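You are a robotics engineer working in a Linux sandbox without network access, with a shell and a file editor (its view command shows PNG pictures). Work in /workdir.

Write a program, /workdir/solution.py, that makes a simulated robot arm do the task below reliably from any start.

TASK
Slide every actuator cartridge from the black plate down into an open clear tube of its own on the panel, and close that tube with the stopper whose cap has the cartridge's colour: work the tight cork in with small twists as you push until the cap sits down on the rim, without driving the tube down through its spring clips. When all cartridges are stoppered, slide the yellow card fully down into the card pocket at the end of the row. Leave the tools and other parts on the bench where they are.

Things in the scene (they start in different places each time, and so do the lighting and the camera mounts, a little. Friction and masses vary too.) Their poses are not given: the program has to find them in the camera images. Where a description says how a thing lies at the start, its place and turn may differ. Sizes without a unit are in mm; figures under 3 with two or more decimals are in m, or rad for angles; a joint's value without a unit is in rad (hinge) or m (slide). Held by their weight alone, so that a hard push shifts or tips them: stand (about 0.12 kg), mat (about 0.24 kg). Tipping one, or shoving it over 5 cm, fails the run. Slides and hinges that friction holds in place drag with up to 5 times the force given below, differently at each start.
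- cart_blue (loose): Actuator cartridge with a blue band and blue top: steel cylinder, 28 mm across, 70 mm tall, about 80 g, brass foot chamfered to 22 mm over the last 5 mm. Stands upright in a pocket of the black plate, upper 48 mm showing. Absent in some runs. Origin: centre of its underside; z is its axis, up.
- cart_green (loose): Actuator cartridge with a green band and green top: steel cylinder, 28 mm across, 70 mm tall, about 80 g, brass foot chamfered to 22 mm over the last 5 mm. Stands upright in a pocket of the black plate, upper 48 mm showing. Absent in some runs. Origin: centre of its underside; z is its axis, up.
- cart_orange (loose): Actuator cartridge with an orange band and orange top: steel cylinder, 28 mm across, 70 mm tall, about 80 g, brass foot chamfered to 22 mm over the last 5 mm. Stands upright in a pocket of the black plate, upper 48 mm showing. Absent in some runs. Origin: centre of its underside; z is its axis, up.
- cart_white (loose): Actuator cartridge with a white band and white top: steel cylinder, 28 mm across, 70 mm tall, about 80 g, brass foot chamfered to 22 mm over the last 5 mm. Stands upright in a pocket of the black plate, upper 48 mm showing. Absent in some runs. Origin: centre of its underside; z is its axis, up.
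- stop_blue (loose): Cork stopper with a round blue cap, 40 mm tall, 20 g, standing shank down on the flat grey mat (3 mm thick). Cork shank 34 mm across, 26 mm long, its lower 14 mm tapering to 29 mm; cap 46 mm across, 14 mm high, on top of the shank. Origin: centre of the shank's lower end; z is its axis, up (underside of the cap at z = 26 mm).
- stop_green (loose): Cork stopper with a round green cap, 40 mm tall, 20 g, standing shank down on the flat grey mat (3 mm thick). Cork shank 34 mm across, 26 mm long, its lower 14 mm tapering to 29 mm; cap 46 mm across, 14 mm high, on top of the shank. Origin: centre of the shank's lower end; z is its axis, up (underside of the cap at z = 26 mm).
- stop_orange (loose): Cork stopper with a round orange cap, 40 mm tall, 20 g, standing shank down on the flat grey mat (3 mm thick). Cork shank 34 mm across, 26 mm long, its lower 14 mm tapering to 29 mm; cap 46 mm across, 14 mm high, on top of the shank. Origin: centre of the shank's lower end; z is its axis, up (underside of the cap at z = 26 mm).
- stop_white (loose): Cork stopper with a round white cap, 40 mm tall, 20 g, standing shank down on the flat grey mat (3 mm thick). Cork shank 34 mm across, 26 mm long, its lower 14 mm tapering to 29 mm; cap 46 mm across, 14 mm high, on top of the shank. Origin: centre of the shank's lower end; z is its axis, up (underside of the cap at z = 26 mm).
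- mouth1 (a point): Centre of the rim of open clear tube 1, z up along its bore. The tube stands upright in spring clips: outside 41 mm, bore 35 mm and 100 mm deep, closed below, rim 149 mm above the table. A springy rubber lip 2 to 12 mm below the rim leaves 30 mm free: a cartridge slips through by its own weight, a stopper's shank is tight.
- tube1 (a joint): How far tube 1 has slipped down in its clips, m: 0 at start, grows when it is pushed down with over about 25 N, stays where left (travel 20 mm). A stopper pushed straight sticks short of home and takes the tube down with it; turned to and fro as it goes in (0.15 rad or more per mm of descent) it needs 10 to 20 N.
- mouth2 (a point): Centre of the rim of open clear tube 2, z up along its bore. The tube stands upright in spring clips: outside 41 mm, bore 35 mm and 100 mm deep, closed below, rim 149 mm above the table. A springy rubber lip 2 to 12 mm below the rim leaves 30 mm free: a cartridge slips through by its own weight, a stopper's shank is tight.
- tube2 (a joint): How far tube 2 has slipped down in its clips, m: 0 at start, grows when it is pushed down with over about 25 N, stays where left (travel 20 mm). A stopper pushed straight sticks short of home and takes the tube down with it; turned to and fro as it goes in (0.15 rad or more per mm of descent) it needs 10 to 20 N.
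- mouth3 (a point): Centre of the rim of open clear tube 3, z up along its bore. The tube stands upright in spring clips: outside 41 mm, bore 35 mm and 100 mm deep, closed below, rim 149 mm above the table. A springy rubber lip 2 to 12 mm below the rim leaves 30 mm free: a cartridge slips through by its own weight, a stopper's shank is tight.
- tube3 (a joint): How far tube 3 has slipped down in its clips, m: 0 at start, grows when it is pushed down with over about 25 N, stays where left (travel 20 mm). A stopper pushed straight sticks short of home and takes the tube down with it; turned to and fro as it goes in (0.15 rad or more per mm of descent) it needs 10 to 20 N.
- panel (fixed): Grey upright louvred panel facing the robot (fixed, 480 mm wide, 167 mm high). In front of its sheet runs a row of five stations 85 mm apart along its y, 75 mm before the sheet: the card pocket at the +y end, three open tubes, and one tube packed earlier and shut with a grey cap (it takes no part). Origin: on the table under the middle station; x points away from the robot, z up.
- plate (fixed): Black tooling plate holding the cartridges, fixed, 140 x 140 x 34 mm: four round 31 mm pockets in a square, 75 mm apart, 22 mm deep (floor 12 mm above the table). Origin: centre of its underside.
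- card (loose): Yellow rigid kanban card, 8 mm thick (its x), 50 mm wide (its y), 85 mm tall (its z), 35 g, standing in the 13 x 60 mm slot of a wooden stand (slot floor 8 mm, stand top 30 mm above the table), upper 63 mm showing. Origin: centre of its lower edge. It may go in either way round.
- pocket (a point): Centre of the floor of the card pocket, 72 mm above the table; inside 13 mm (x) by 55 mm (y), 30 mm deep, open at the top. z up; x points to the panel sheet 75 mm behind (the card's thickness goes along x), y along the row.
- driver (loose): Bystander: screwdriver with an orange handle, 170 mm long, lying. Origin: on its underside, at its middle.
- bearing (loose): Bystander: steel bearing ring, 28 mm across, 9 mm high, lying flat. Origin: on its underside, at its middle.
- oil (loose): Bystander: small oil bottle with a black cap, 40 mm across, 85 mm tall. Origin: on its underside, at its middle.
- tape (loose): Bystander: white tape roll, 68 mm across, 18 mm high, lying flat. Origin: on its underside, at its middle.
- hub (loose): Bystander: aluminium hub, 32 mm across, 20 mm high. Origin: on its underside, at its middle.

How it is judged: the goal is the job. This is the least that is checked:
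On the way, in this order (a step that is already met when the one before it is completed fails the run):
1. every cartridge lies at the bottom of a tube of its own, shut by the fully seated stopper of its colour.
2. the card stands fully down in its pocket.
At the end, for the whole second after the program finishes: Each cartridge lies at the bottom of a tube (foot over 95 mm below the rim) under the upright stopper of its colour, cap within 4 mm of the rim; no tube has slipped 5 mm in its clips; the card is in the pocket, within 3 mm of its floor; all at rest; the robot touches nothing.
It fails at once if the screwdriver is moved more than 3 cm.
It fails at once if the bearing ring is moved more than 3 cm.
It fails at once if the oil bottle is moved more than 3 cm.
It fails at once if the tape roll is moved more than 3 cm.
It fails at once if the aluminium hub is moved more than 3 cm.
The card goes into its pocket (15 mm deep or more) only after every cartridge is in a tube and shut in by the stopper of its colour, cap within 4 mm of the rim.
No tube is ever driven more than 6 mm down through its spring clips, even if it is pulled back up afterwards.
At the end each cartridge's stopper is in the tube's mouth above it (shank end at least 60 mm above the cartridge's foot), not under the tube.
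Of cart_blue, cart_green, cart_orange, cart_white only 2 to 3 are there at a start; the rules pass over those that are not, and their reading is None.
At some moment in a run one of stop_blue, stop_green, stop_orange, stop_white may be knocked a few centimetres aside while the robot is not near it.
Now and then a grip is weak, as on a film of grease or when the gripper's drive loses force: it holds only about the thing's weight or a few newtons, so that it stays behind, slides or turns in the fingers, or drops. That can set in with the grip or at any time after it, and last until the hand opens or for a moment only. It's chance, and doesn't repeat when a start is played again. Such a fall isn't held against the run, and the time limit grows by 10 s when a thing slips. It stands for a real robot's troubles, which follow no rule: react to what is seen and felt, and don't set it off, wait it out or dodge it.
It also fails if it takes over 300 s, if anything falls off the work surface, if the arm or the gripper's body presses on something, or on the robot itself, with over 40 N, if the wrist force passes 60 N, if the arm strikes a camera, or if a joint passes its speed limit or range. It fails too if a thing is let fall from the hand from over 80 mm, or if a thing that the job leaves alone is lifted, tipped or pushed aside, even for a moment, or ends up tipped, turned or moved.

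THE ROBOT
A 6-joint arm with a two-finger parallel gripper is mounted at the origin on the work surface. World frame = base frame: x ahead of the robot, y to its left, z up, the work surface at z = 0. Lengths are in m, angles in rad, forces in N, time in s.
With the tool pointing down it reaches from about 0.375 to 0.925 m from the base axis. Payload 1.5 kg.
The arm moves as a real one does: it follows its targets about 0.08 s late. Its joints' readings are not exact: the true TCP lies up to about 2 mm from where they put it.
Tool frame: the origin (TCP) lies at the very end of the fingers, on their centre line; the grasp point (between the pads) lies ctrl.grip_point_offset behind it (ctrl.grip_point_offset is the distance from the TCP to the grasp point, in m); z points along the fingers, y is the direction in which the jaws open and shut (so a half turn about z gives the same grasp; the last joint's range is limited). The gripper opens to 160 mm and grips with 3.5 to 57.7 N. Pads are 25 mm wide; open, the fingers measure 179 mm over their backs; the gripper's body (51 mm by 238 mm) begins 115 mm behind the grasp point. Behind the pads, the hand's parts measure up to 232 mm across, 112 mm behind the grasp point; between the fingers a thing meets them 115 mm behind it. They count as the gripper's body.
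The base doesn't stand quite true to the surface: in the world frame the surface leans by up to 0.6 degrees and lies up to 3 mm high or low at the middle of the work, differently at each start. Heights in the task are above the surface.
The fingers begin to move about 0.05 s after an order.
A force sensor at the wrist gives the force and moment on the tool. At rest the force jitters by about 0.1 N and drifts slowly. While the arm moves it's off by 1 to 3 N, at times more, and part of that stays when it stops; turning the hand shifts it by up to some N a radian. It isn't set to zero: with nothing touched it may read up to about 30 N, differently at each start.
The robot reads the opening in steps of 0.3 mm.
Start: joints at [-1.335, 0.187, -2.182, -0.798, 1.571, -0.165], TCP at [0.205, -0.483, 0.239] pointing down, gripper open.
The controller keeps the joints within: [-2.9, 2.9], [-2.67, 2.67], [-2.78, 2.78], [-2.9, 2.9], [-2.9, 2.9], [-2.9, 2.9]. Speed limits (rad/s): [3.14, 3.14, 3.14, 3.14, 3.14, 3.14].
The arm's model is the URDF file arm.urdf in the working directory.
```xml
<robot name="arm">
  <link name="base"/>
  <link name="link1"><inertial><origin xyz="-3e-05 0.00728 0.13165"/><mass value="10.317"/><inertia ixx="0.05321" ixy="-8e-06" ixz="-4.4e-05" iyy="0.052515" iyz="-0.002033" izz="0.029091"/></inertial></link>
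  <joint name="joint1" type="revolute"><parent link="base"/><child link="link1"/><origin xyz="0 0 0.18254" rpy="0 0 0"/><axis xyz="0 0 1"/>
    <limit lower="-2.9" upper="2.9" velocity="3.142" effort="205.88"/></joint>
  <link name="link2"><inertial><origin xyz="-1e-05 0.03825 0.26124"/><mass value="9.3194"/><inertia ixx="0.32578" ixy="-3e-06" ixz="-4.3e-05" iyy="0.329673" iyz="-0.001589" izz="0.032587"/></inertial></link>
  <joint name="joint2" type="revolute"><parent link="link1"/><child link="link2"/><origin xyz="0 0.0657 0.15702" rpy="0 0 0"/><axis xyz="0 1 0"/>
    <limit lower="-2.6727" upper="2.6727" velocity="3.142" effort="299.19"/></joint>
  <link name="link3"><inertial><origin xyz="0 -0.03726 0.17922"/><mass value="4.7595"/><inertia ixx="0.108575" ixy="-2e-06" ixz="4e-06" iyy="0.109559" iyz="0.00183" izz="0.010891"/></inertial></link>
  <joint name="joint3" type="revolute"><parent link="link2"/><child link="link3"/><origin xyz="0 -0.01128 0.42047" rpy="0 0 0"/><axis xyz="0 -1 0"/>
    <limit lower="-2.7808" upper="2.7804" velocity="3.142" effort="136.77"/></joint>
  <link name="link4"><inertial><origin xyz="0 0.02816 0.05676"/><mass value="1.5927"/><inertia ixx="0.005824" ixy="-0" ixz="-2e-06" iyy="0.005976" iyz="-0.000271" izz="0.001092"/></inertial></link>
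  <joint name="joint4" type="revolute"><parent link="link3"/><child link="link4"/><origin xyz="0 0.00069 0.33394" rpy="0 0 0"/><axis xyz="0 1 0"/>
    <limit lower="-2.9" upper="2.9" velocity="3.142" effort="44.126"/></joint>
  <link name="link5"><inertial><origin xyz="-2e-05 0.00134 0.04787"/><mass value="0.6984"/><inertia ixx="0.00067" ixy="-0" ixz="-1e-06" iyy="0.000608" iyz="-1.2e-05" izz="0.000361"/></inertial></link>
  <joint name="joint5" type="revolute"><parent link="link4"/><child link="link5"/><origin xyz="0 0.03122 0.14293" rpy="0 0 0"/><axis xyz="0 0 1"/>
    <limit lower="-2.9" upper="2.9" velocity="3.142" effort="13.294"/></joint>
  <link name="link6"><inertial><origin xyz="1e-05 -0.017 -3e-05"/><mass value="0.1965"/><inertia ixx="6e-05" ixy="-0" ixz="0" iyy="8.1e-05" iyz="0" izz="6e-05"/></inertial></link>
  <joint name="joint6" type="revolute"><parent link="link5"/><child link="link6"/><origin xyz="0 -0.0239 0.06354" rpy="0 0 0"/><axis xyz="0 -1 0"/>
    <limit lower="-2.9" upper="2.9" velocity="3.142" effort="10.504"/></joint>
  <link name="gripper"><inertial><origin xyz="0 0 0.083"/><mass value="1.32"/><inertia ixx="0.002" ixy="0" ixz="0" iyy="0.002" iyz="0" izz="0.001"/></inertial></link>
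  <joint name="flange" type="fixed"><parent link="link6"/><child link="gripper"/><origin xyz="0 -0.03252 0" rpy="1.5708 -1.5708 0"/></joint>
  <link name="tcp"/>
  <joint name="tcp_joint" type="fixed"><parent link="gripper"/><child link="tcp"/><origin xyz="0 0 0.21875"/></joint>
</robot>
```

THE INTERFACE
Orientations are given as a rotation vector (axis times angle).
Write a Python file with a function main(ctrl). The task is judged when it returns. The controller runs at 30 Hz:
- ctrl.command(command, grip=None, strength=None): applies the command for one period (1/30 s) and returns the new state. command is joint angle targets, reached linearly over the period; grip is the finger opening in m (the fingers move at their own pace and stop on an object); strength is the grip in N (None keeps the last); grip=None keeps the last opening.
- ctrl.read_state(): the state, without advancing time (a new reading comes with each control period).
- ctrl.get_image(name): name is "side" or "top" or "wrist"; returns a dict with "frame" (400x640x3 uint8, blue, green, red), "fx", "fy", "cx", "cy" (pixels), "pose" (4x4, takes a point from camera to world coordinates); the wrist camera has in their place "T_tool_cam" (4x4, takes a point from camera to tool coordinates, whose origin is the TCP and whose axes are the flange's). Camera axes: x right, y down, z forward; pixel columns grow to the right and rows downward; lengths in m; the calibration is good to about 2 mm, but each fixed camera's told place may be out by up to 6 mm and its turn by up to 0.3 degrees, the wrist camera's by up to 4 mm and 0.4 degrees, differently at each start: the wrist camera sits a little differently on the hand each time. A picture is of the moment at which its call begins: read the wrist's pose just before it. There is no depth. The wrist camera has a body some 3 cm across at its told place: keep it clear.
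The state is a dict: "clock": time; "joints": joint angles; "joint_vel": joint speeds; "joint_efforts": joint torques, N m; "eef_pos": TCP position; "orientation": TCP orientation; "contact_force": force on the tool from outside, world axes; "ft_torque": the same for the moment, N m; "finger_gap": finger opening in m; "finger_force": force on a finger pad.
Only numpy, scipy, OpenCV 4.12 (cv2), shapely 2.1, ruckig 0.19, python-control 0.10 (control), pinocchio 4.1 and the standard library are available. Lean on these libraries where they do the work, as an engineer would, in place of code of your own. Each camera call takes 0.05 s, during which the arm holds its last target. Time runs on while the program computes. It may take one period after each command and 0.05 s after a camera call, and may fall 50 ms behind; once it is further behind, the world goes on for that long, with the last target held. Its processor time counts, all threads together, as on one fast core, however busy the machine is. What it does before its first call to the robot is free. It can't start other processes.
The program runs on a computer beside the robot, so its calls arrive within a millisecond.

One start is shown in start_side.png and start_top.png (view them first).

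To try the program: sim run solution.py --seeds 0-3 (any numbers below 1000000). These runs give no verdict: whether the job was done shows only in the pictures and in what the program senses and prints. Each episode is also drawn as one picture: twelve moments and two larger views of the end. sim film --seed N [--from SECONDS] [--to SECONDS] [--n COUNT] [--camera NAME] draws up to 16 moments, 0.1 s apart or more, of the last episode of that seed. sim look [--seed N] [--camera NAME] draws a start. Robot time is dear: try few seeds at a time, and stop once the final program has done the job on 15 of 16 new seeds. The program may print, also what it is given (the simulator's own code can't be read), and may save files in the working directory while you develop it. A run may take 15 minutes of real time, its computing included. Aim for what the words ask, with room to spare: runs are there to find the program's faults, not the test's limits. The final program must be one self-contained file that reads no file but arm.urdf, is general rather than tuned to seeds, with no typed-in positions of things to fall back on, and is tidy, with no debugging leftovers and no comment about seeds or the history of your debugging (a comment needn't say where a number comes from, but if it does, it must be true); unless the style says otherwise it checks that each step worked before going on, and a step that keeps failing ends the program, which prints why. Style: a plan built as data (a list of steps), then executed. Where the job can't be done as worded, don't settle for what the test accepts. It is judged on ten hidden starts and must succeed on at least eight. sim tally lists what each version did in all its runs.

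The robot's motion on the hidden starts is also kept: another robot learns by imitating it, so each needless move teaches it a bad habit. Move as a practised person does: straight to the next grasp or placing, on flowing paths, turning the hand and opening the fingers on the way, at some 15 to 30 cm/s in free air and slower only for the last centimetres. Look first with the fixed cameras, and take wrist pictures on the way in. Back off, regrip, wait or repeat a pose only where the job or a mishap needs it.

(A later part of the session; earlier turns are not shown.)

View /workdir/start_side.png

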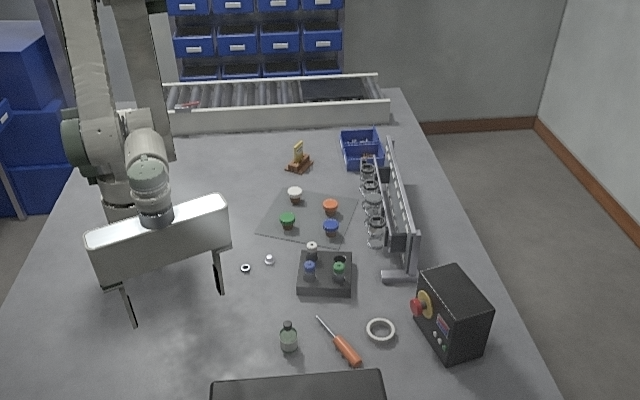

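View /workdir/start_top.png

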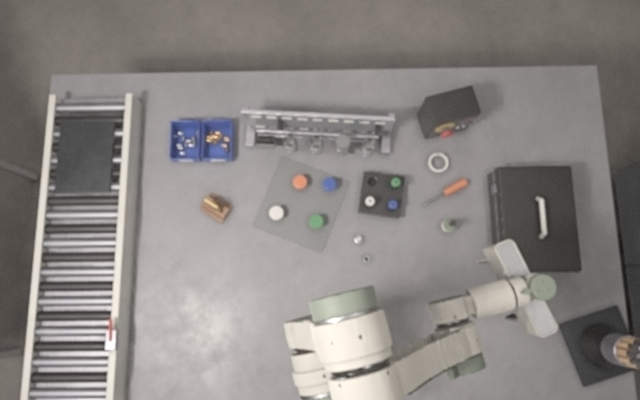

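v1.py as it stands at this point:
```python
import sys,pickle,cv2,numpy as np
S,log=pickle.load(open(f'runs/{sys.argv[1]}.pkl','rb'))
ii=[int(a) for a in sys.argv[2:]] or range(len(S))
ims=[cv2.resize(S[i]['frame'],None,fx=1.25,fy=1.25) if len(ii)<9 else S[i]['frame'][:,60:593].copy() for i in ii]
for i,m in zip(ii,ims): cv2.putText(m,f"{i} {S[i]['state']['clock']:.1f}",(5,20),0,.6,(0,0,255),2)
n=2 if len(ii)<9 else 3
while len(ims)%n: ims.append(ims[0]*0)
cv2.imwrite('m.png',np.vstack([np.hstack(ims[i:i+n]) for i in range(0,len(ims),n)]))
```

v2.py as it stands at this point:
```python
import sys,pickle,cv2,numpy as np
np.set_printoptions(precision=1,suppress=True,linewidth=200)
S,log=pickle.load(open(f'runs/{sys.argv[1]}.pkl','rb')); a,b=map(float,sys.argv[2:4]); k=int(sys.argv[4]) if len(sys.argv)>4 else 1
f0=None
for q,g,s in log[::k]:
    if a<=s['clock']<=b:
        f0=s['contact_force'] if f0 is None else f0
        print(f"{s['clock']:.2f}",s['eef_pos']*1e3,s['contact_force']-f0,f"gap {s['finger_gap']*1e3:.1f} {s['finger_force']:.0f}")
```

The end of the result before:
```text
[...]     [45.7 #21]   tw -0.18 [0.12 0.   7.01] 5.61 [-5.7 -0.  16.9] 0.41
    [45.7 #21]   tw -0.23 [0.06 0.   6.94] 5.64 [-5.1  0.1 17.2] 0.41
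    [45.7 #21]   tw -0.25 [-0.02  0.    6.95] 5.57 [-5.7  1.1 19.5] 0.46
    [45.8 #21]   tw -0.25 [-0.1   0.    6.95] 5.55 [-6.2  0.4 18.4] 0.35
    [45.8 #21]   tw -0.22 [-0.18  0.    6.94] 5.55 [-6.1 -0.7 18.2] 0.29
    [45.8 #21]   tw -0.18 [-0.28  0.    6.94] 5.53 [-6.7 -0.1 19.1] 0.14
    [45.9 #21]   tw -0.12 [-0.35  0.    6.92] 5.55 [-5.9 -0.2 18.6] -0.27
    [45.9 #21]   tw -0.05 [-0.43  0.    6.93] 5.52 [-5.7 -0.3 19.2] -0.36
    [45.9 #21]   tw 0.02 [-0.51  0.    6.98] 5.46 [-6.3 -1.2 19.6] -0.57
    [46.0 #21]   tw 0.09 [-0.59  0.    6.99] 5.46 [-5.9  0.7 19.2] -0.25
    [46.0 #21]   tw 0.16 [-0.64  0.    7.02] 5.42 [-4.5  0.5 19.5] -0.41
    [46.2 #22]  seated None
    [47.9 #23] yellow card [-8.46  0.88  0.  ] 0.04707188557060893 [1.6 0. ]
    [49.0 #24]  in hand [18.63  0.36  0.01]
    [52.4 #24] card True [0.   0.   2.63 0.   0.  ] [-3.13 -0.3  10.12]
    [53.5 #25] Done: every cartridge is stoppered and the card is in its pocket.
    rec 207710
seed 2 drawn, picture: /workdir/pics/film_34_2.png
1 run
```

```bash
cd /workdir; python3 v1.py 207710 5 7 8 10 15 22 24 25; python3 - <<'E'
import pickle,numpy as np
S,log=pickle.load(open('runs/207710.pkl','rb'))
for q,g,s in log:
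    if 15.3<s['clock']<16.7: print(round(s['clock'],2),round(q[5],3),round(s['joints'][5],3),(s['eef_pos']*1e3).round(1),s['ft_torque'].round(2),round(s['finger_gap']*1e3,1))
E
```

View /workdir/m.png

View /workdir/pics/film_34_2.png

```text
15.33 -0.557 -0.446 [ 680.5 -186.8  161. ] [ 0.93  0.89 -0.27] 44.3
15.37 -0.569 -0.496 [ 680.5 -186.6  160.8] [ 1.02  0.96 -0.33] 44.3
15.4 -0.558 -0.53 [ 680.5 -186.6  160.6] [ 1.01  1.13 -0.27] 44.3
15.43 -0.526 -0.546 [ 680.4 -186.5  160.5] [ 0.94  0.93 -0.1 ] 44.3
15.47 -0.475 -0.544 [ 680.5 -186.5  160.5] [0.95 0.9  0.13] 44.3
15.5 -0.41 -0.52 [ 680.5 -186.5  160.5] [0.92 0.75 0.36] 44.3
15.53 -0.337 -0.476 [ 680.4 -186.4  160.3] [0.86 0.76 0.21] 44.3
15.57 -0.263 -0.419 [ 680.4 -186.6  160.1] [0.71 0.79 0.27] 44.3
15.6 -0.193 -0.354 [ 680.4 -186.7  159.9] [0.85 0.93 0.35] 44.3
15.63 -0.135 -0.286 [ 680.4 -186.8  159.7] [0.78 0.83 0.41] 44.3
15.67 -0.093 -0.221 [ 680.4 -187.   159.5] [0.6  0.88 0.44] 44.3
15.7 -0.071 -0.164 [ 680.4 -187.1  159.4] [0.52 0.85 0.32] 44.3
15.73 -0.072 -0.122 [ 680.3 -187.3  159.2] [0.58 1.01 0.34] 44.3
15.77 -0.094 -0.096 [ 680.4 -187.3  159.2] [0.67 0.93 0.23] 44.3
15.8 -0.137 -0.091 [ 680.4 -187.2  159.2] [0.62 0.92 0.12] 44.3
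15.83 -0.196 -0.104 [ 680.4 -187.2  159.2] [ 0.58  0.89 -0.27] 44.3
15.87 -0.265 -0.137 [ 680.4 -187.4  159.1] [ 0.63  1.02 -0.48] 44.3
15.9 -0.34 -0.188 [ 680.4 -187.4  159.1] [ 0.82  1.1  -0.5 ] 44.3
15.93 -0.413 -0.25 [ 680.5 -187.4  159. ] [ 0.9   1.33 -0.49] 44.3
15.97 -0.477 -0.319 [ 680.7 -187.2  159. ] [ 0.95  1.27 -0.48] 44.3
16.0 -0.527 -0.387 [ 680.8 -187.1  158.9] [ 1.09  1.58 -0.41] 44.3
16.03 -0.559 -0.448 [ 681.  -186.9  158.9] [ 1.27  1.53 -0.39] 44.3
16.07 -0.569 -0.497 [ 681.  -186.8  158.8] [ 1.42  1.94 -0.44] 44.3
16.1 -0.557 -0.531 [ 680.9 -186.7  158.8] [ 1.33  1.67 -0.38] 44.3
16.13 -0.523 -0.545 [ 681.  -186.7  158.7] [ 1.37  1.77 -0.28] 44.3
16.17 -0.472 -0.541 [ 680.9 -186.6  158.7] [ 1.35  1.7  -0.02] 44.3
16.2 -0.406 -0.519 [ 680.9 -186.6  158.7] [1.28 1.6  0.44] 44.3
16.23 -0.333 -0.475 [ 681.  -186.4  158.7] [1.51 1.96 0.45] 44.3
16.27 -0.259 -0.417 [ 680.8 -186.7  158.7] [0.94 1.21 0.42] 44.3
16.3 -0.19 -0.351 [ 680.9 -186.8  158.7] [1.16 1.47 0.41] 44.3
16.33 -0.132 -0.282 [ 680.8 -186.9  158.7] [1.01 1.31 0.39] 44.3
16.37 -0.091 -0.217 [ 680.7 -187.2  158.7] [0.73 1.19 0.41] 44.3
16.4 -0.091 -0.162 [ 680.7 -187.3  158.7] [0.81 1.33 0.41] 44.3
16.43 -0.091 -0.124 [ 680.5 -187.3  158.5] [ 0.12 -0.23 -0.02] 45.0
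16.47 -0.091 -0.106 [ 679.1 -186.7  156.4] [ 0.23 -0.17 -0.02] 48.8
16.5 -0.091 -0.099 [ 676.7 -186.   153.4] [0.23 0.01 0.01] 53.9
16.53 -0.091 -0.095 [ 675.2 -185.4  151.7] [0.26 0.05 0.01] 60.0
16.57 -0.091 -0.093 [ 675.2 -185.2  151.7] [ 0.26 -0.03  0.02] 64.1
16.65 -0.091 -0.092 [ 675.9 -185.5  152.6] [ 0.22 -0.09  0.01] 67.2
16.68 -0.091 -0.092 [ 675.7 -185.5  152.3] [ 0.22 -0.07  0.02] 66.8
```

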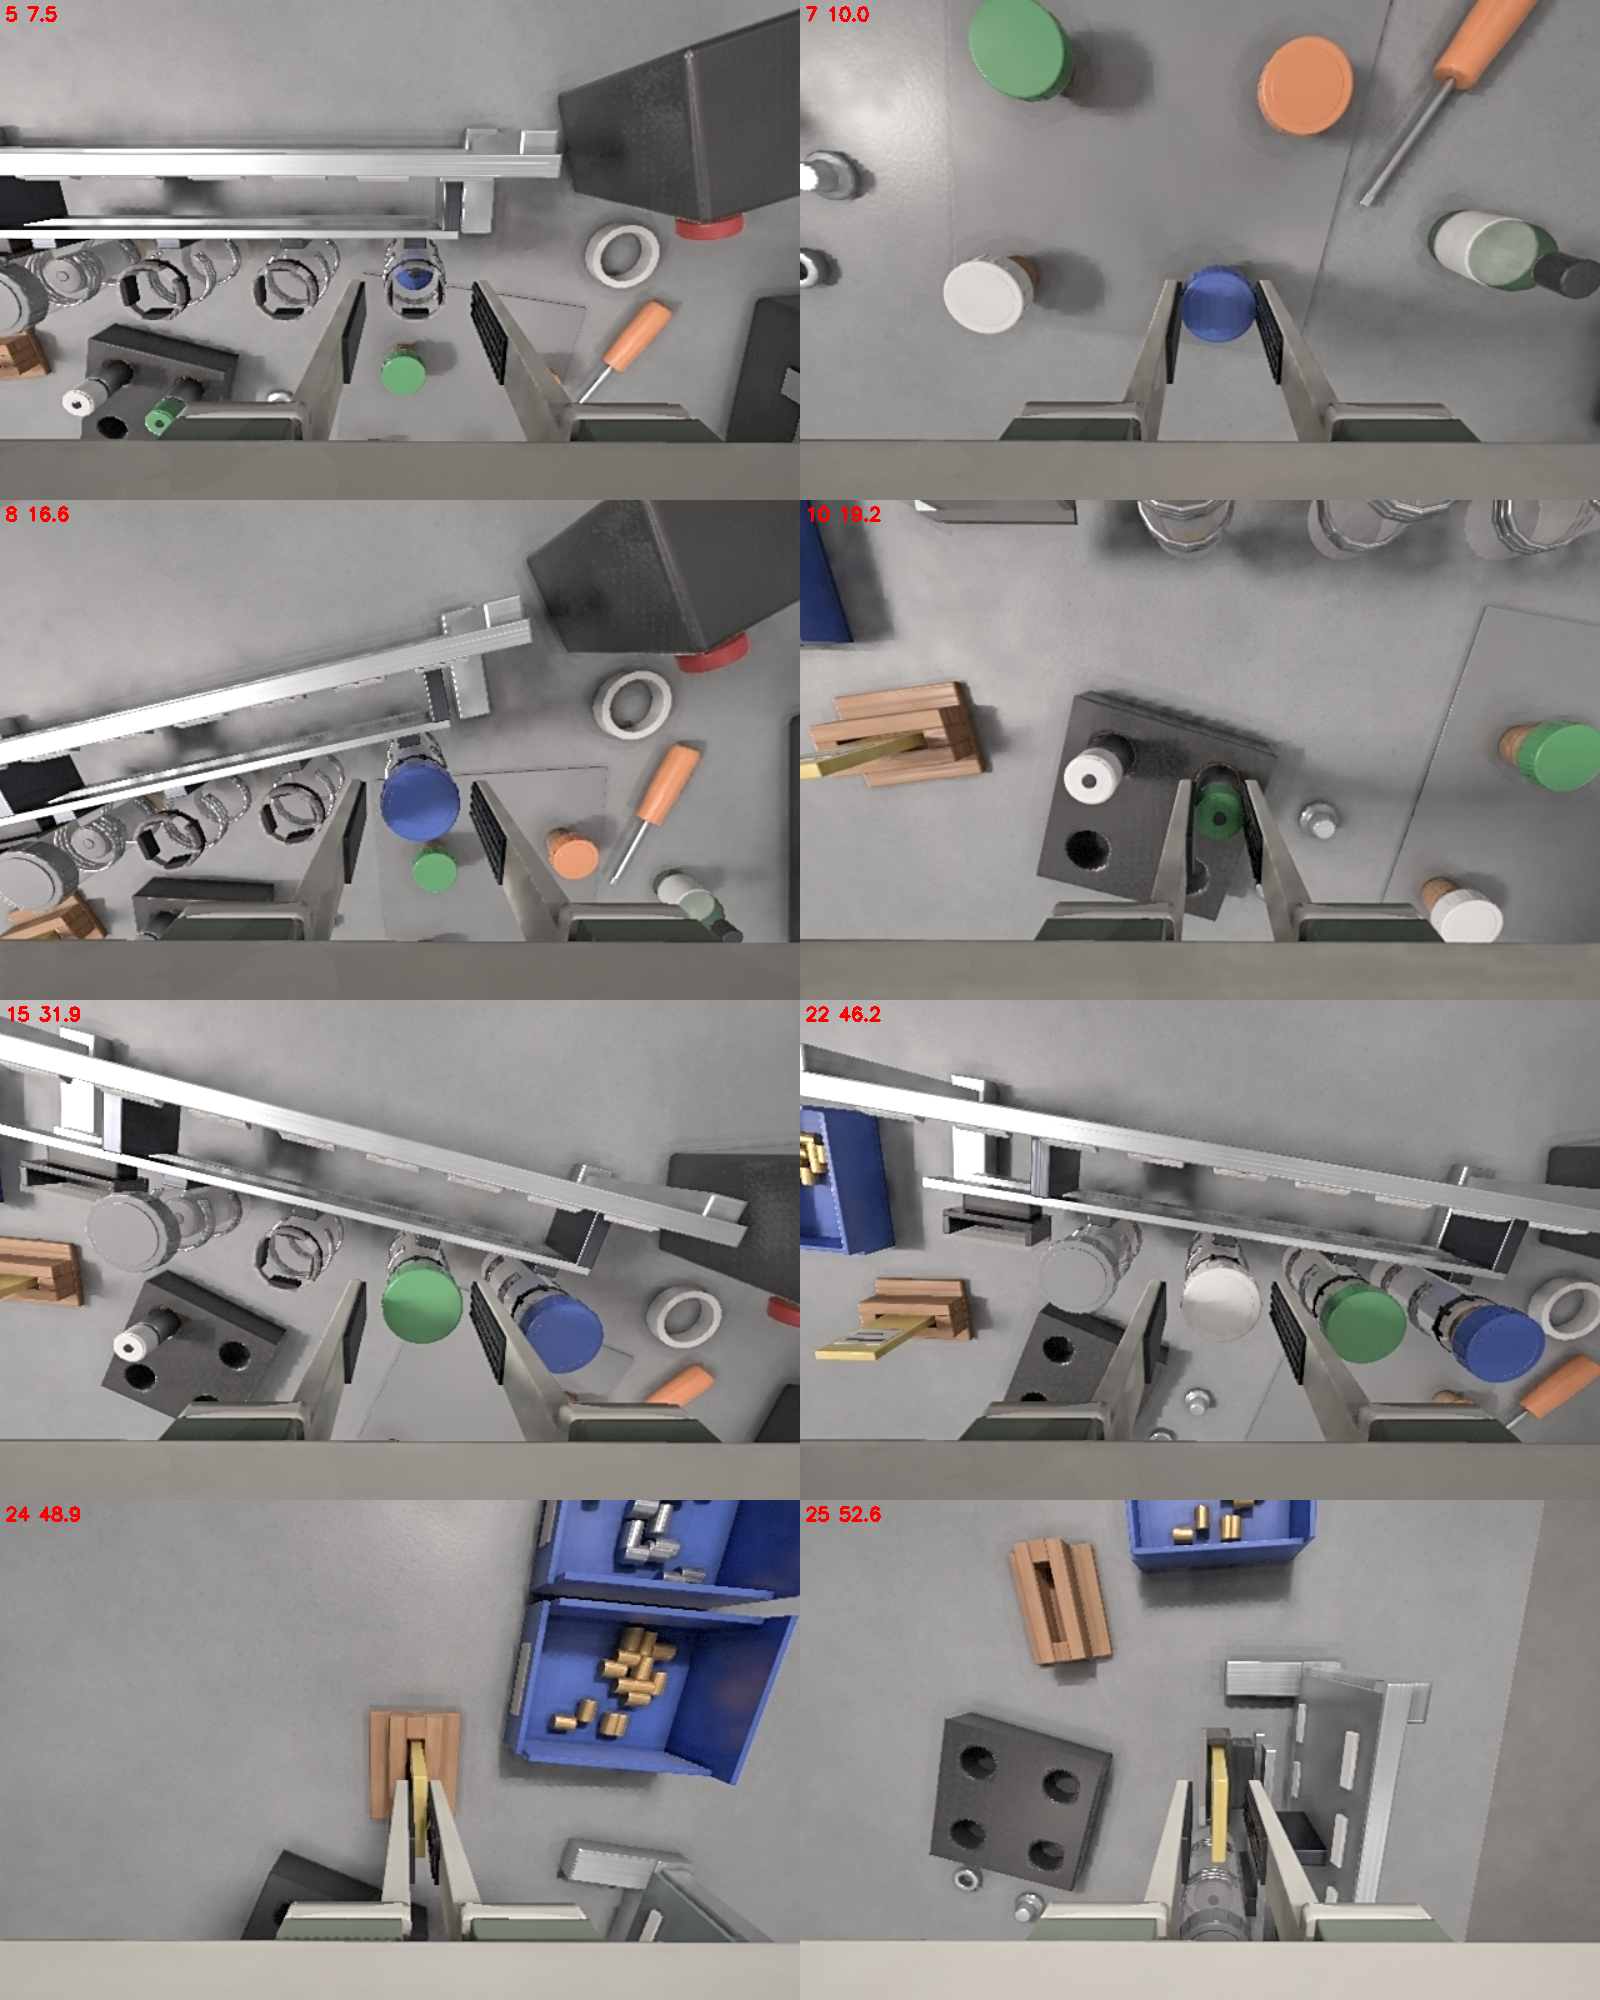

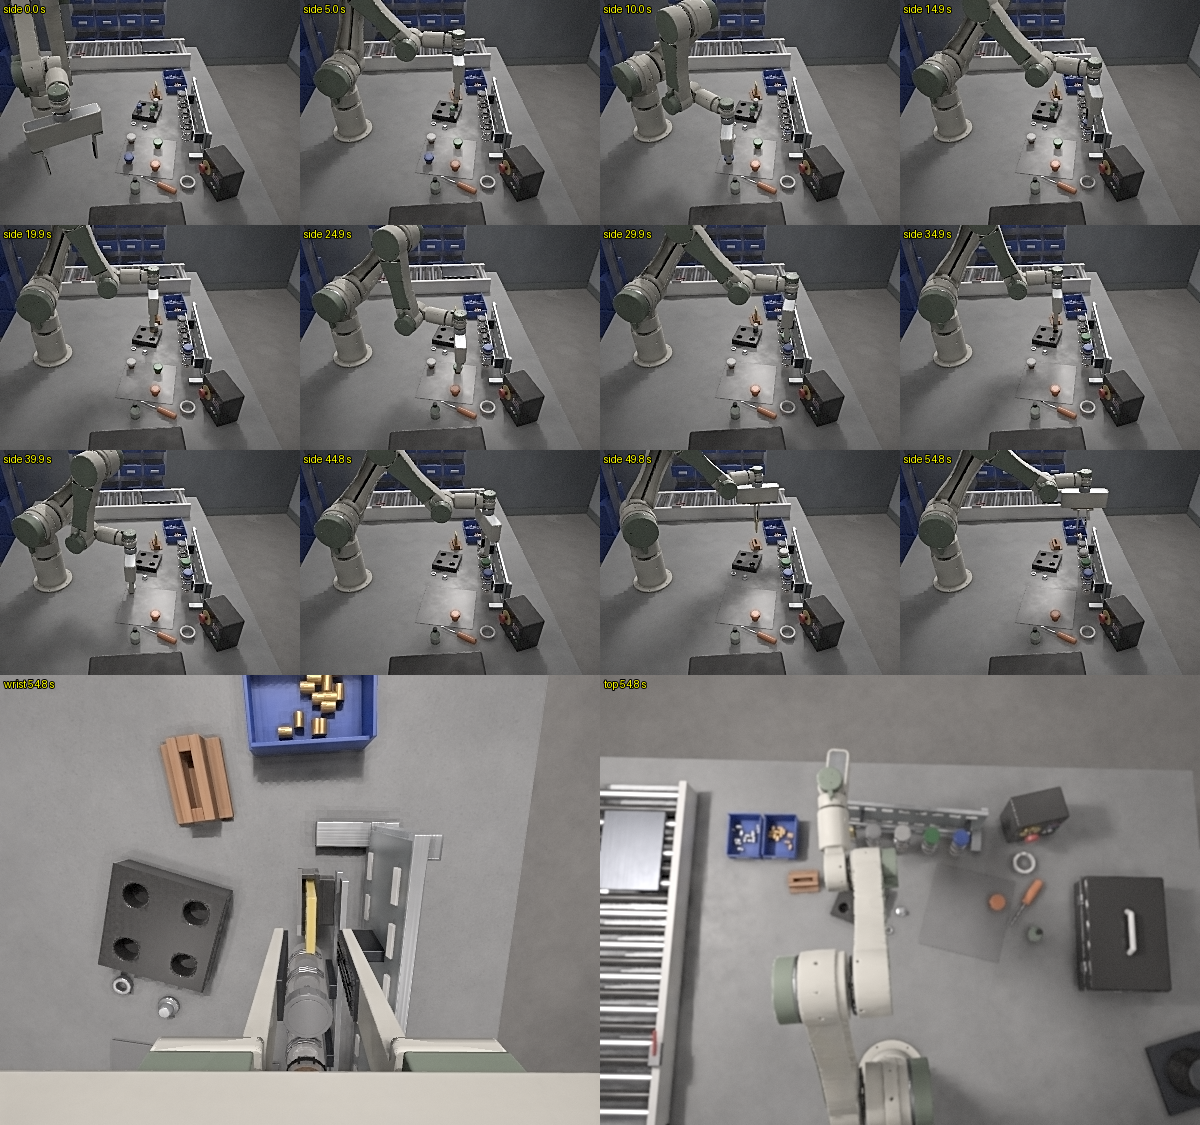

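```bash
cd /workdir; cat > t11.py <<'E'
import pickle,numpy as np,pinocchio as pin,sys
np.set_printoptions(precision=4,suppress=True,linewidth=200)
M=pin.buildModelFromUrdf('arm.urdf'); D=M.createData(); F=M.getFrameId('tcp')
S,log=pickle.load(open(f'runs/{sys.argv[1]}.pkl','rb'))
t=np.array([s['clock'] for _,_,s in log]); qc=np.array([q for q,_,_ in log]); q=np.array([s['joints'] for _,_,s in log]); tau=np.array([s['joint_efforts'] for _,_,s in log]); qd=np.array([s['joint_vel'] for _,_,s in log])
f=np.array([s['contact_force'] for _,_,s in log])
g=np.array([pin.computeGeneralizedGravity(M,D,x).copy() for x in q])
for a,b in eval(sys.argv[2]):
    k=(t>a)&(t<b); qdel=np.array([np.interp(t[k]-.08,t,qc[:,j]) for j in range(6)]).T
    e=qdel-q[k]; d=(tau-g)[k]
    print('K from efforts',np.array([np.polyfit(e[:,j],d[:,j],1)[0] for j in range(6)]).round(0), 'corr',np.array([np.corrcoef(e[:,j],d[:,j])[0,1] for j in range(6)]).round(2))
    J=pin.computeFrameJacobian(M,D,q[k][0],F,pin.LOCAL_WORLD_ALIGNED); df=f[k][-20:].mean(0)-f[k][:20].mean(0)
    de=e[-20:].mean(0)-e[:20].mean(0)
    print(df,'JtF',J[:3].T@df,'de',de*1e3,'dtau',d[-20:].mean(0)-d[:20].mean(0),'cart',J@de*1e3)
E
python3 t11.py 207710 "[(12.7,16.4),(28,31.6),(43,46)]"; python3 v2.py 207710 41.6 43.1
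```

```text
K from efforts [ 214. 2445. 1154.  416.   75.  -39.] corr [ 0.29  0.94  0.99  0.99  0.73 -0.92]
[-6.3871  2.9589 16.854 ] JtF [  0.8159 -10.5995   4.01    -1.5541   0.0791  -0.    ] de [-0.3188  3.2501 -3.0788  3.4148 -0.7889 -1.3521] dtau [-0.1861  7.987  -3.6188  1.4408 -0.091  -0.004 ] cart [-2.9495  0.7403 -4.3583  2.9829  9.3106  1.0321]
K from efforts [1800. 2566. 1176.  426.  103.  -40.] corr [ 0.79  0.97  0.99  0.99  0.86 -0.91]
[-7.3909  1.8534 17.2687] JtF [  0.5195 -10.5755   3.7571  -1.4919  -0.0496  -0.    ] de [-0.6618  3.5966 -2.9001  3.2166  0.3915  1.309 ] dtau [-1.6534  9.3004 -3.5214  1.4388  0.0431 -0.0443] cart [-2.8994  0.4508 -4.4218  2.9979  9.2497 -1.9694]
K from efforts [ 865. 2332. 1147.  461.   97.  -41.] corr [ 0.49  0.94  0.98  0.95  0.83 -0.92]
[-7.7148  0.9018 14.2659] JtF [ 0.4861 -8.4409  2.3123 -0.8357 -0.0799 -0.    ] de [-0.2963  2.9315 -1.9745  1.6417  0.1489  0.4454] dtau [-0.291   6.9162 -2.3448  0.8781  0.0183  0.0256] cart [-1.9374  0.1298 -3.2176  1.1294  6.4504 -0.7409]
41.60 [601.9 -49.  207.2] [0. 0. 0.] gap 44.3 55
41.63 [609.8 -45.9 208.1] [ 0.7 -0.3 -1.2] gap 44.3 55
41.67 [617.4 -42.7 207.9] [-0.5 -0.1 -1.3] gap 44.3 55
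41.70 [624.8 -39.4 207.1] [ 0.   0.2 -1.8] gap 44.3 55
41.73 [632.3 -36.2 206.1] [-0.9  0.7 -2.3] gap 44.3 55
41.77 [639.8 -33.1 205.2] [-0.8  0.6 -3.1] gap 44.3 55
41.80 [647.3 -30.  204.6] [-0.5  0.6 -3.4] gap 44.3 55
41.83 [654.7 -27.  204.2] [-0.2  0.2 -3.1] gap 44.3 55
41.87 [661.6 -24.3 204. ] [-0.1  0.4 -3. ] gap 44.3 55
41.90 [667.8 -21.9 203.9] [ 0.8  0.9 -1.9] gap 44.3 55
41.93 [673.1 -19.9 203.8] [ 1.1  1.2 -1.7] gap 44.3 55
41.97 [677.4 -18.4 203.5] [ 1.3  1.2 -1.5] gap 44.3 55
42.00 [680.7 -17.2 202.8] [ 0.8  0.8 -0.9] gap 44.3 55
42.03 [682.7 -16.5 201.4] [ 0.9  0.8 -1.3] gap 44.3 55
42.07 [683.7 -16.1 199.4] [-0.   1.  -1.4] gap 44.3 55
42.10 [684.1 -16.  197. ] [-0.4  0.8 -1.9] gap 44.3 55
42.13 [684.4 -16.1 194.6] [-0.7  0.3 -2.5] gap 44.3 55
42.17 [684.9 -16.3 192.4] [-0.   0.3 -1.9] gap 44.3 55
42.20 [685.3 -16.4 190. ] [ 0.1 -0.1 -1.8] gap 44.3 55
42.23 [685.5 -16.3 187.5] [ 0.   0.2 -1.7] gap 44.3 55
42.27 [685.5 -16.2 184.8] [ 0.2 -0.  -1.9] gap 44.3 55
42.30 [685.5 -16.2 182.3] [-0.5  0.3 -2. ] gap 44.3 55
42.33 [685.8 -16.4 180.1] [-0.3  0.  -1.9] gap 44.3 55
42.37 [686.2 -16.5 178.2] [ 0.  -0.3 -1.9] gap 44.3 55
42.40 [686.6 -16.5 176.2] [ 0.  -0.2 -1.9] gap 44.3 55
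42.43 [687.3 -16.5 174.7] [-1.1  0.4  4.3] gap 44.3 55
42.47 [687.8 -16.6 173.4] [-1.   0.1  3.4] gap 44.3 55
42.50 [688.6 -16.7 172.7] [-0.8  0.6  6.4] gap 44.3 55
42.53 [689.  -16.5 172.6] [-1.5  1.5  6.9] gap 44.3 55
42.57 [689.1 -16.1 172.6] [-1.4  1.7  5.9] gap 44.3 55
42.60 [689.3 -15.9 172.6] [-0.4  2.   4.5] gap 44.3 55
42.63 [689.4 -15.8 172.7] [-0.4  1.4  3.5] gap 44.3 55
42.67 [689.5 -15.7 172.6] [-0.2  1.5  3.6] gap 44.3 55
42.70 [689.4 -15.8 172.4] [-0.3  1.8  3.6] gap 44.3 55
42.73 [689.4 -16.  172.3] [-0.5  1.7  3.1] gap 44.3 55
42.77 [689.4 -16.5 172.3] [-0.3  1.   3.6] gap 44.3 55
42.80 [689.2 -17.  171.8] [ 1.6 -0.3 -0.7] gap 44.3 55
42.83 [689.  -17.4 171.2] [ 2.8 -1.1 -1.2] gap 44.3 55
42.87 [689.  -17.4 170.9] [ 3.5 -1.5 -1. ] gap 44.3 55
42.90 [689.1 -17.4 170.6] [ 3.4 -1.5 -1. ] gap 44.3 55
42.93 [689.1 -17.4 170.4] [ 3.3 -1.6 -0.9] gap 44.3 55
42.97 [689.1 -17.5 170.1] [ 2.9 -1.8 -0.5] gap 44.3 55
43.00 [689.1 -17.6 170. ] [ 2.9 -1.7 -0.7] gap 44.3 55
43.03 [689.2 -17.6 169.9] [ 2.8 -1.5 -0.6] gap 44.3 55
43.07 [689.2 -17.4 169.8] [ 2.7 -1.2 -0.3] gap 44.3 55
43.10 [689.3 -17.1 169.8] [ 2.6 -0.7  0.2] gap 44.3 55
```

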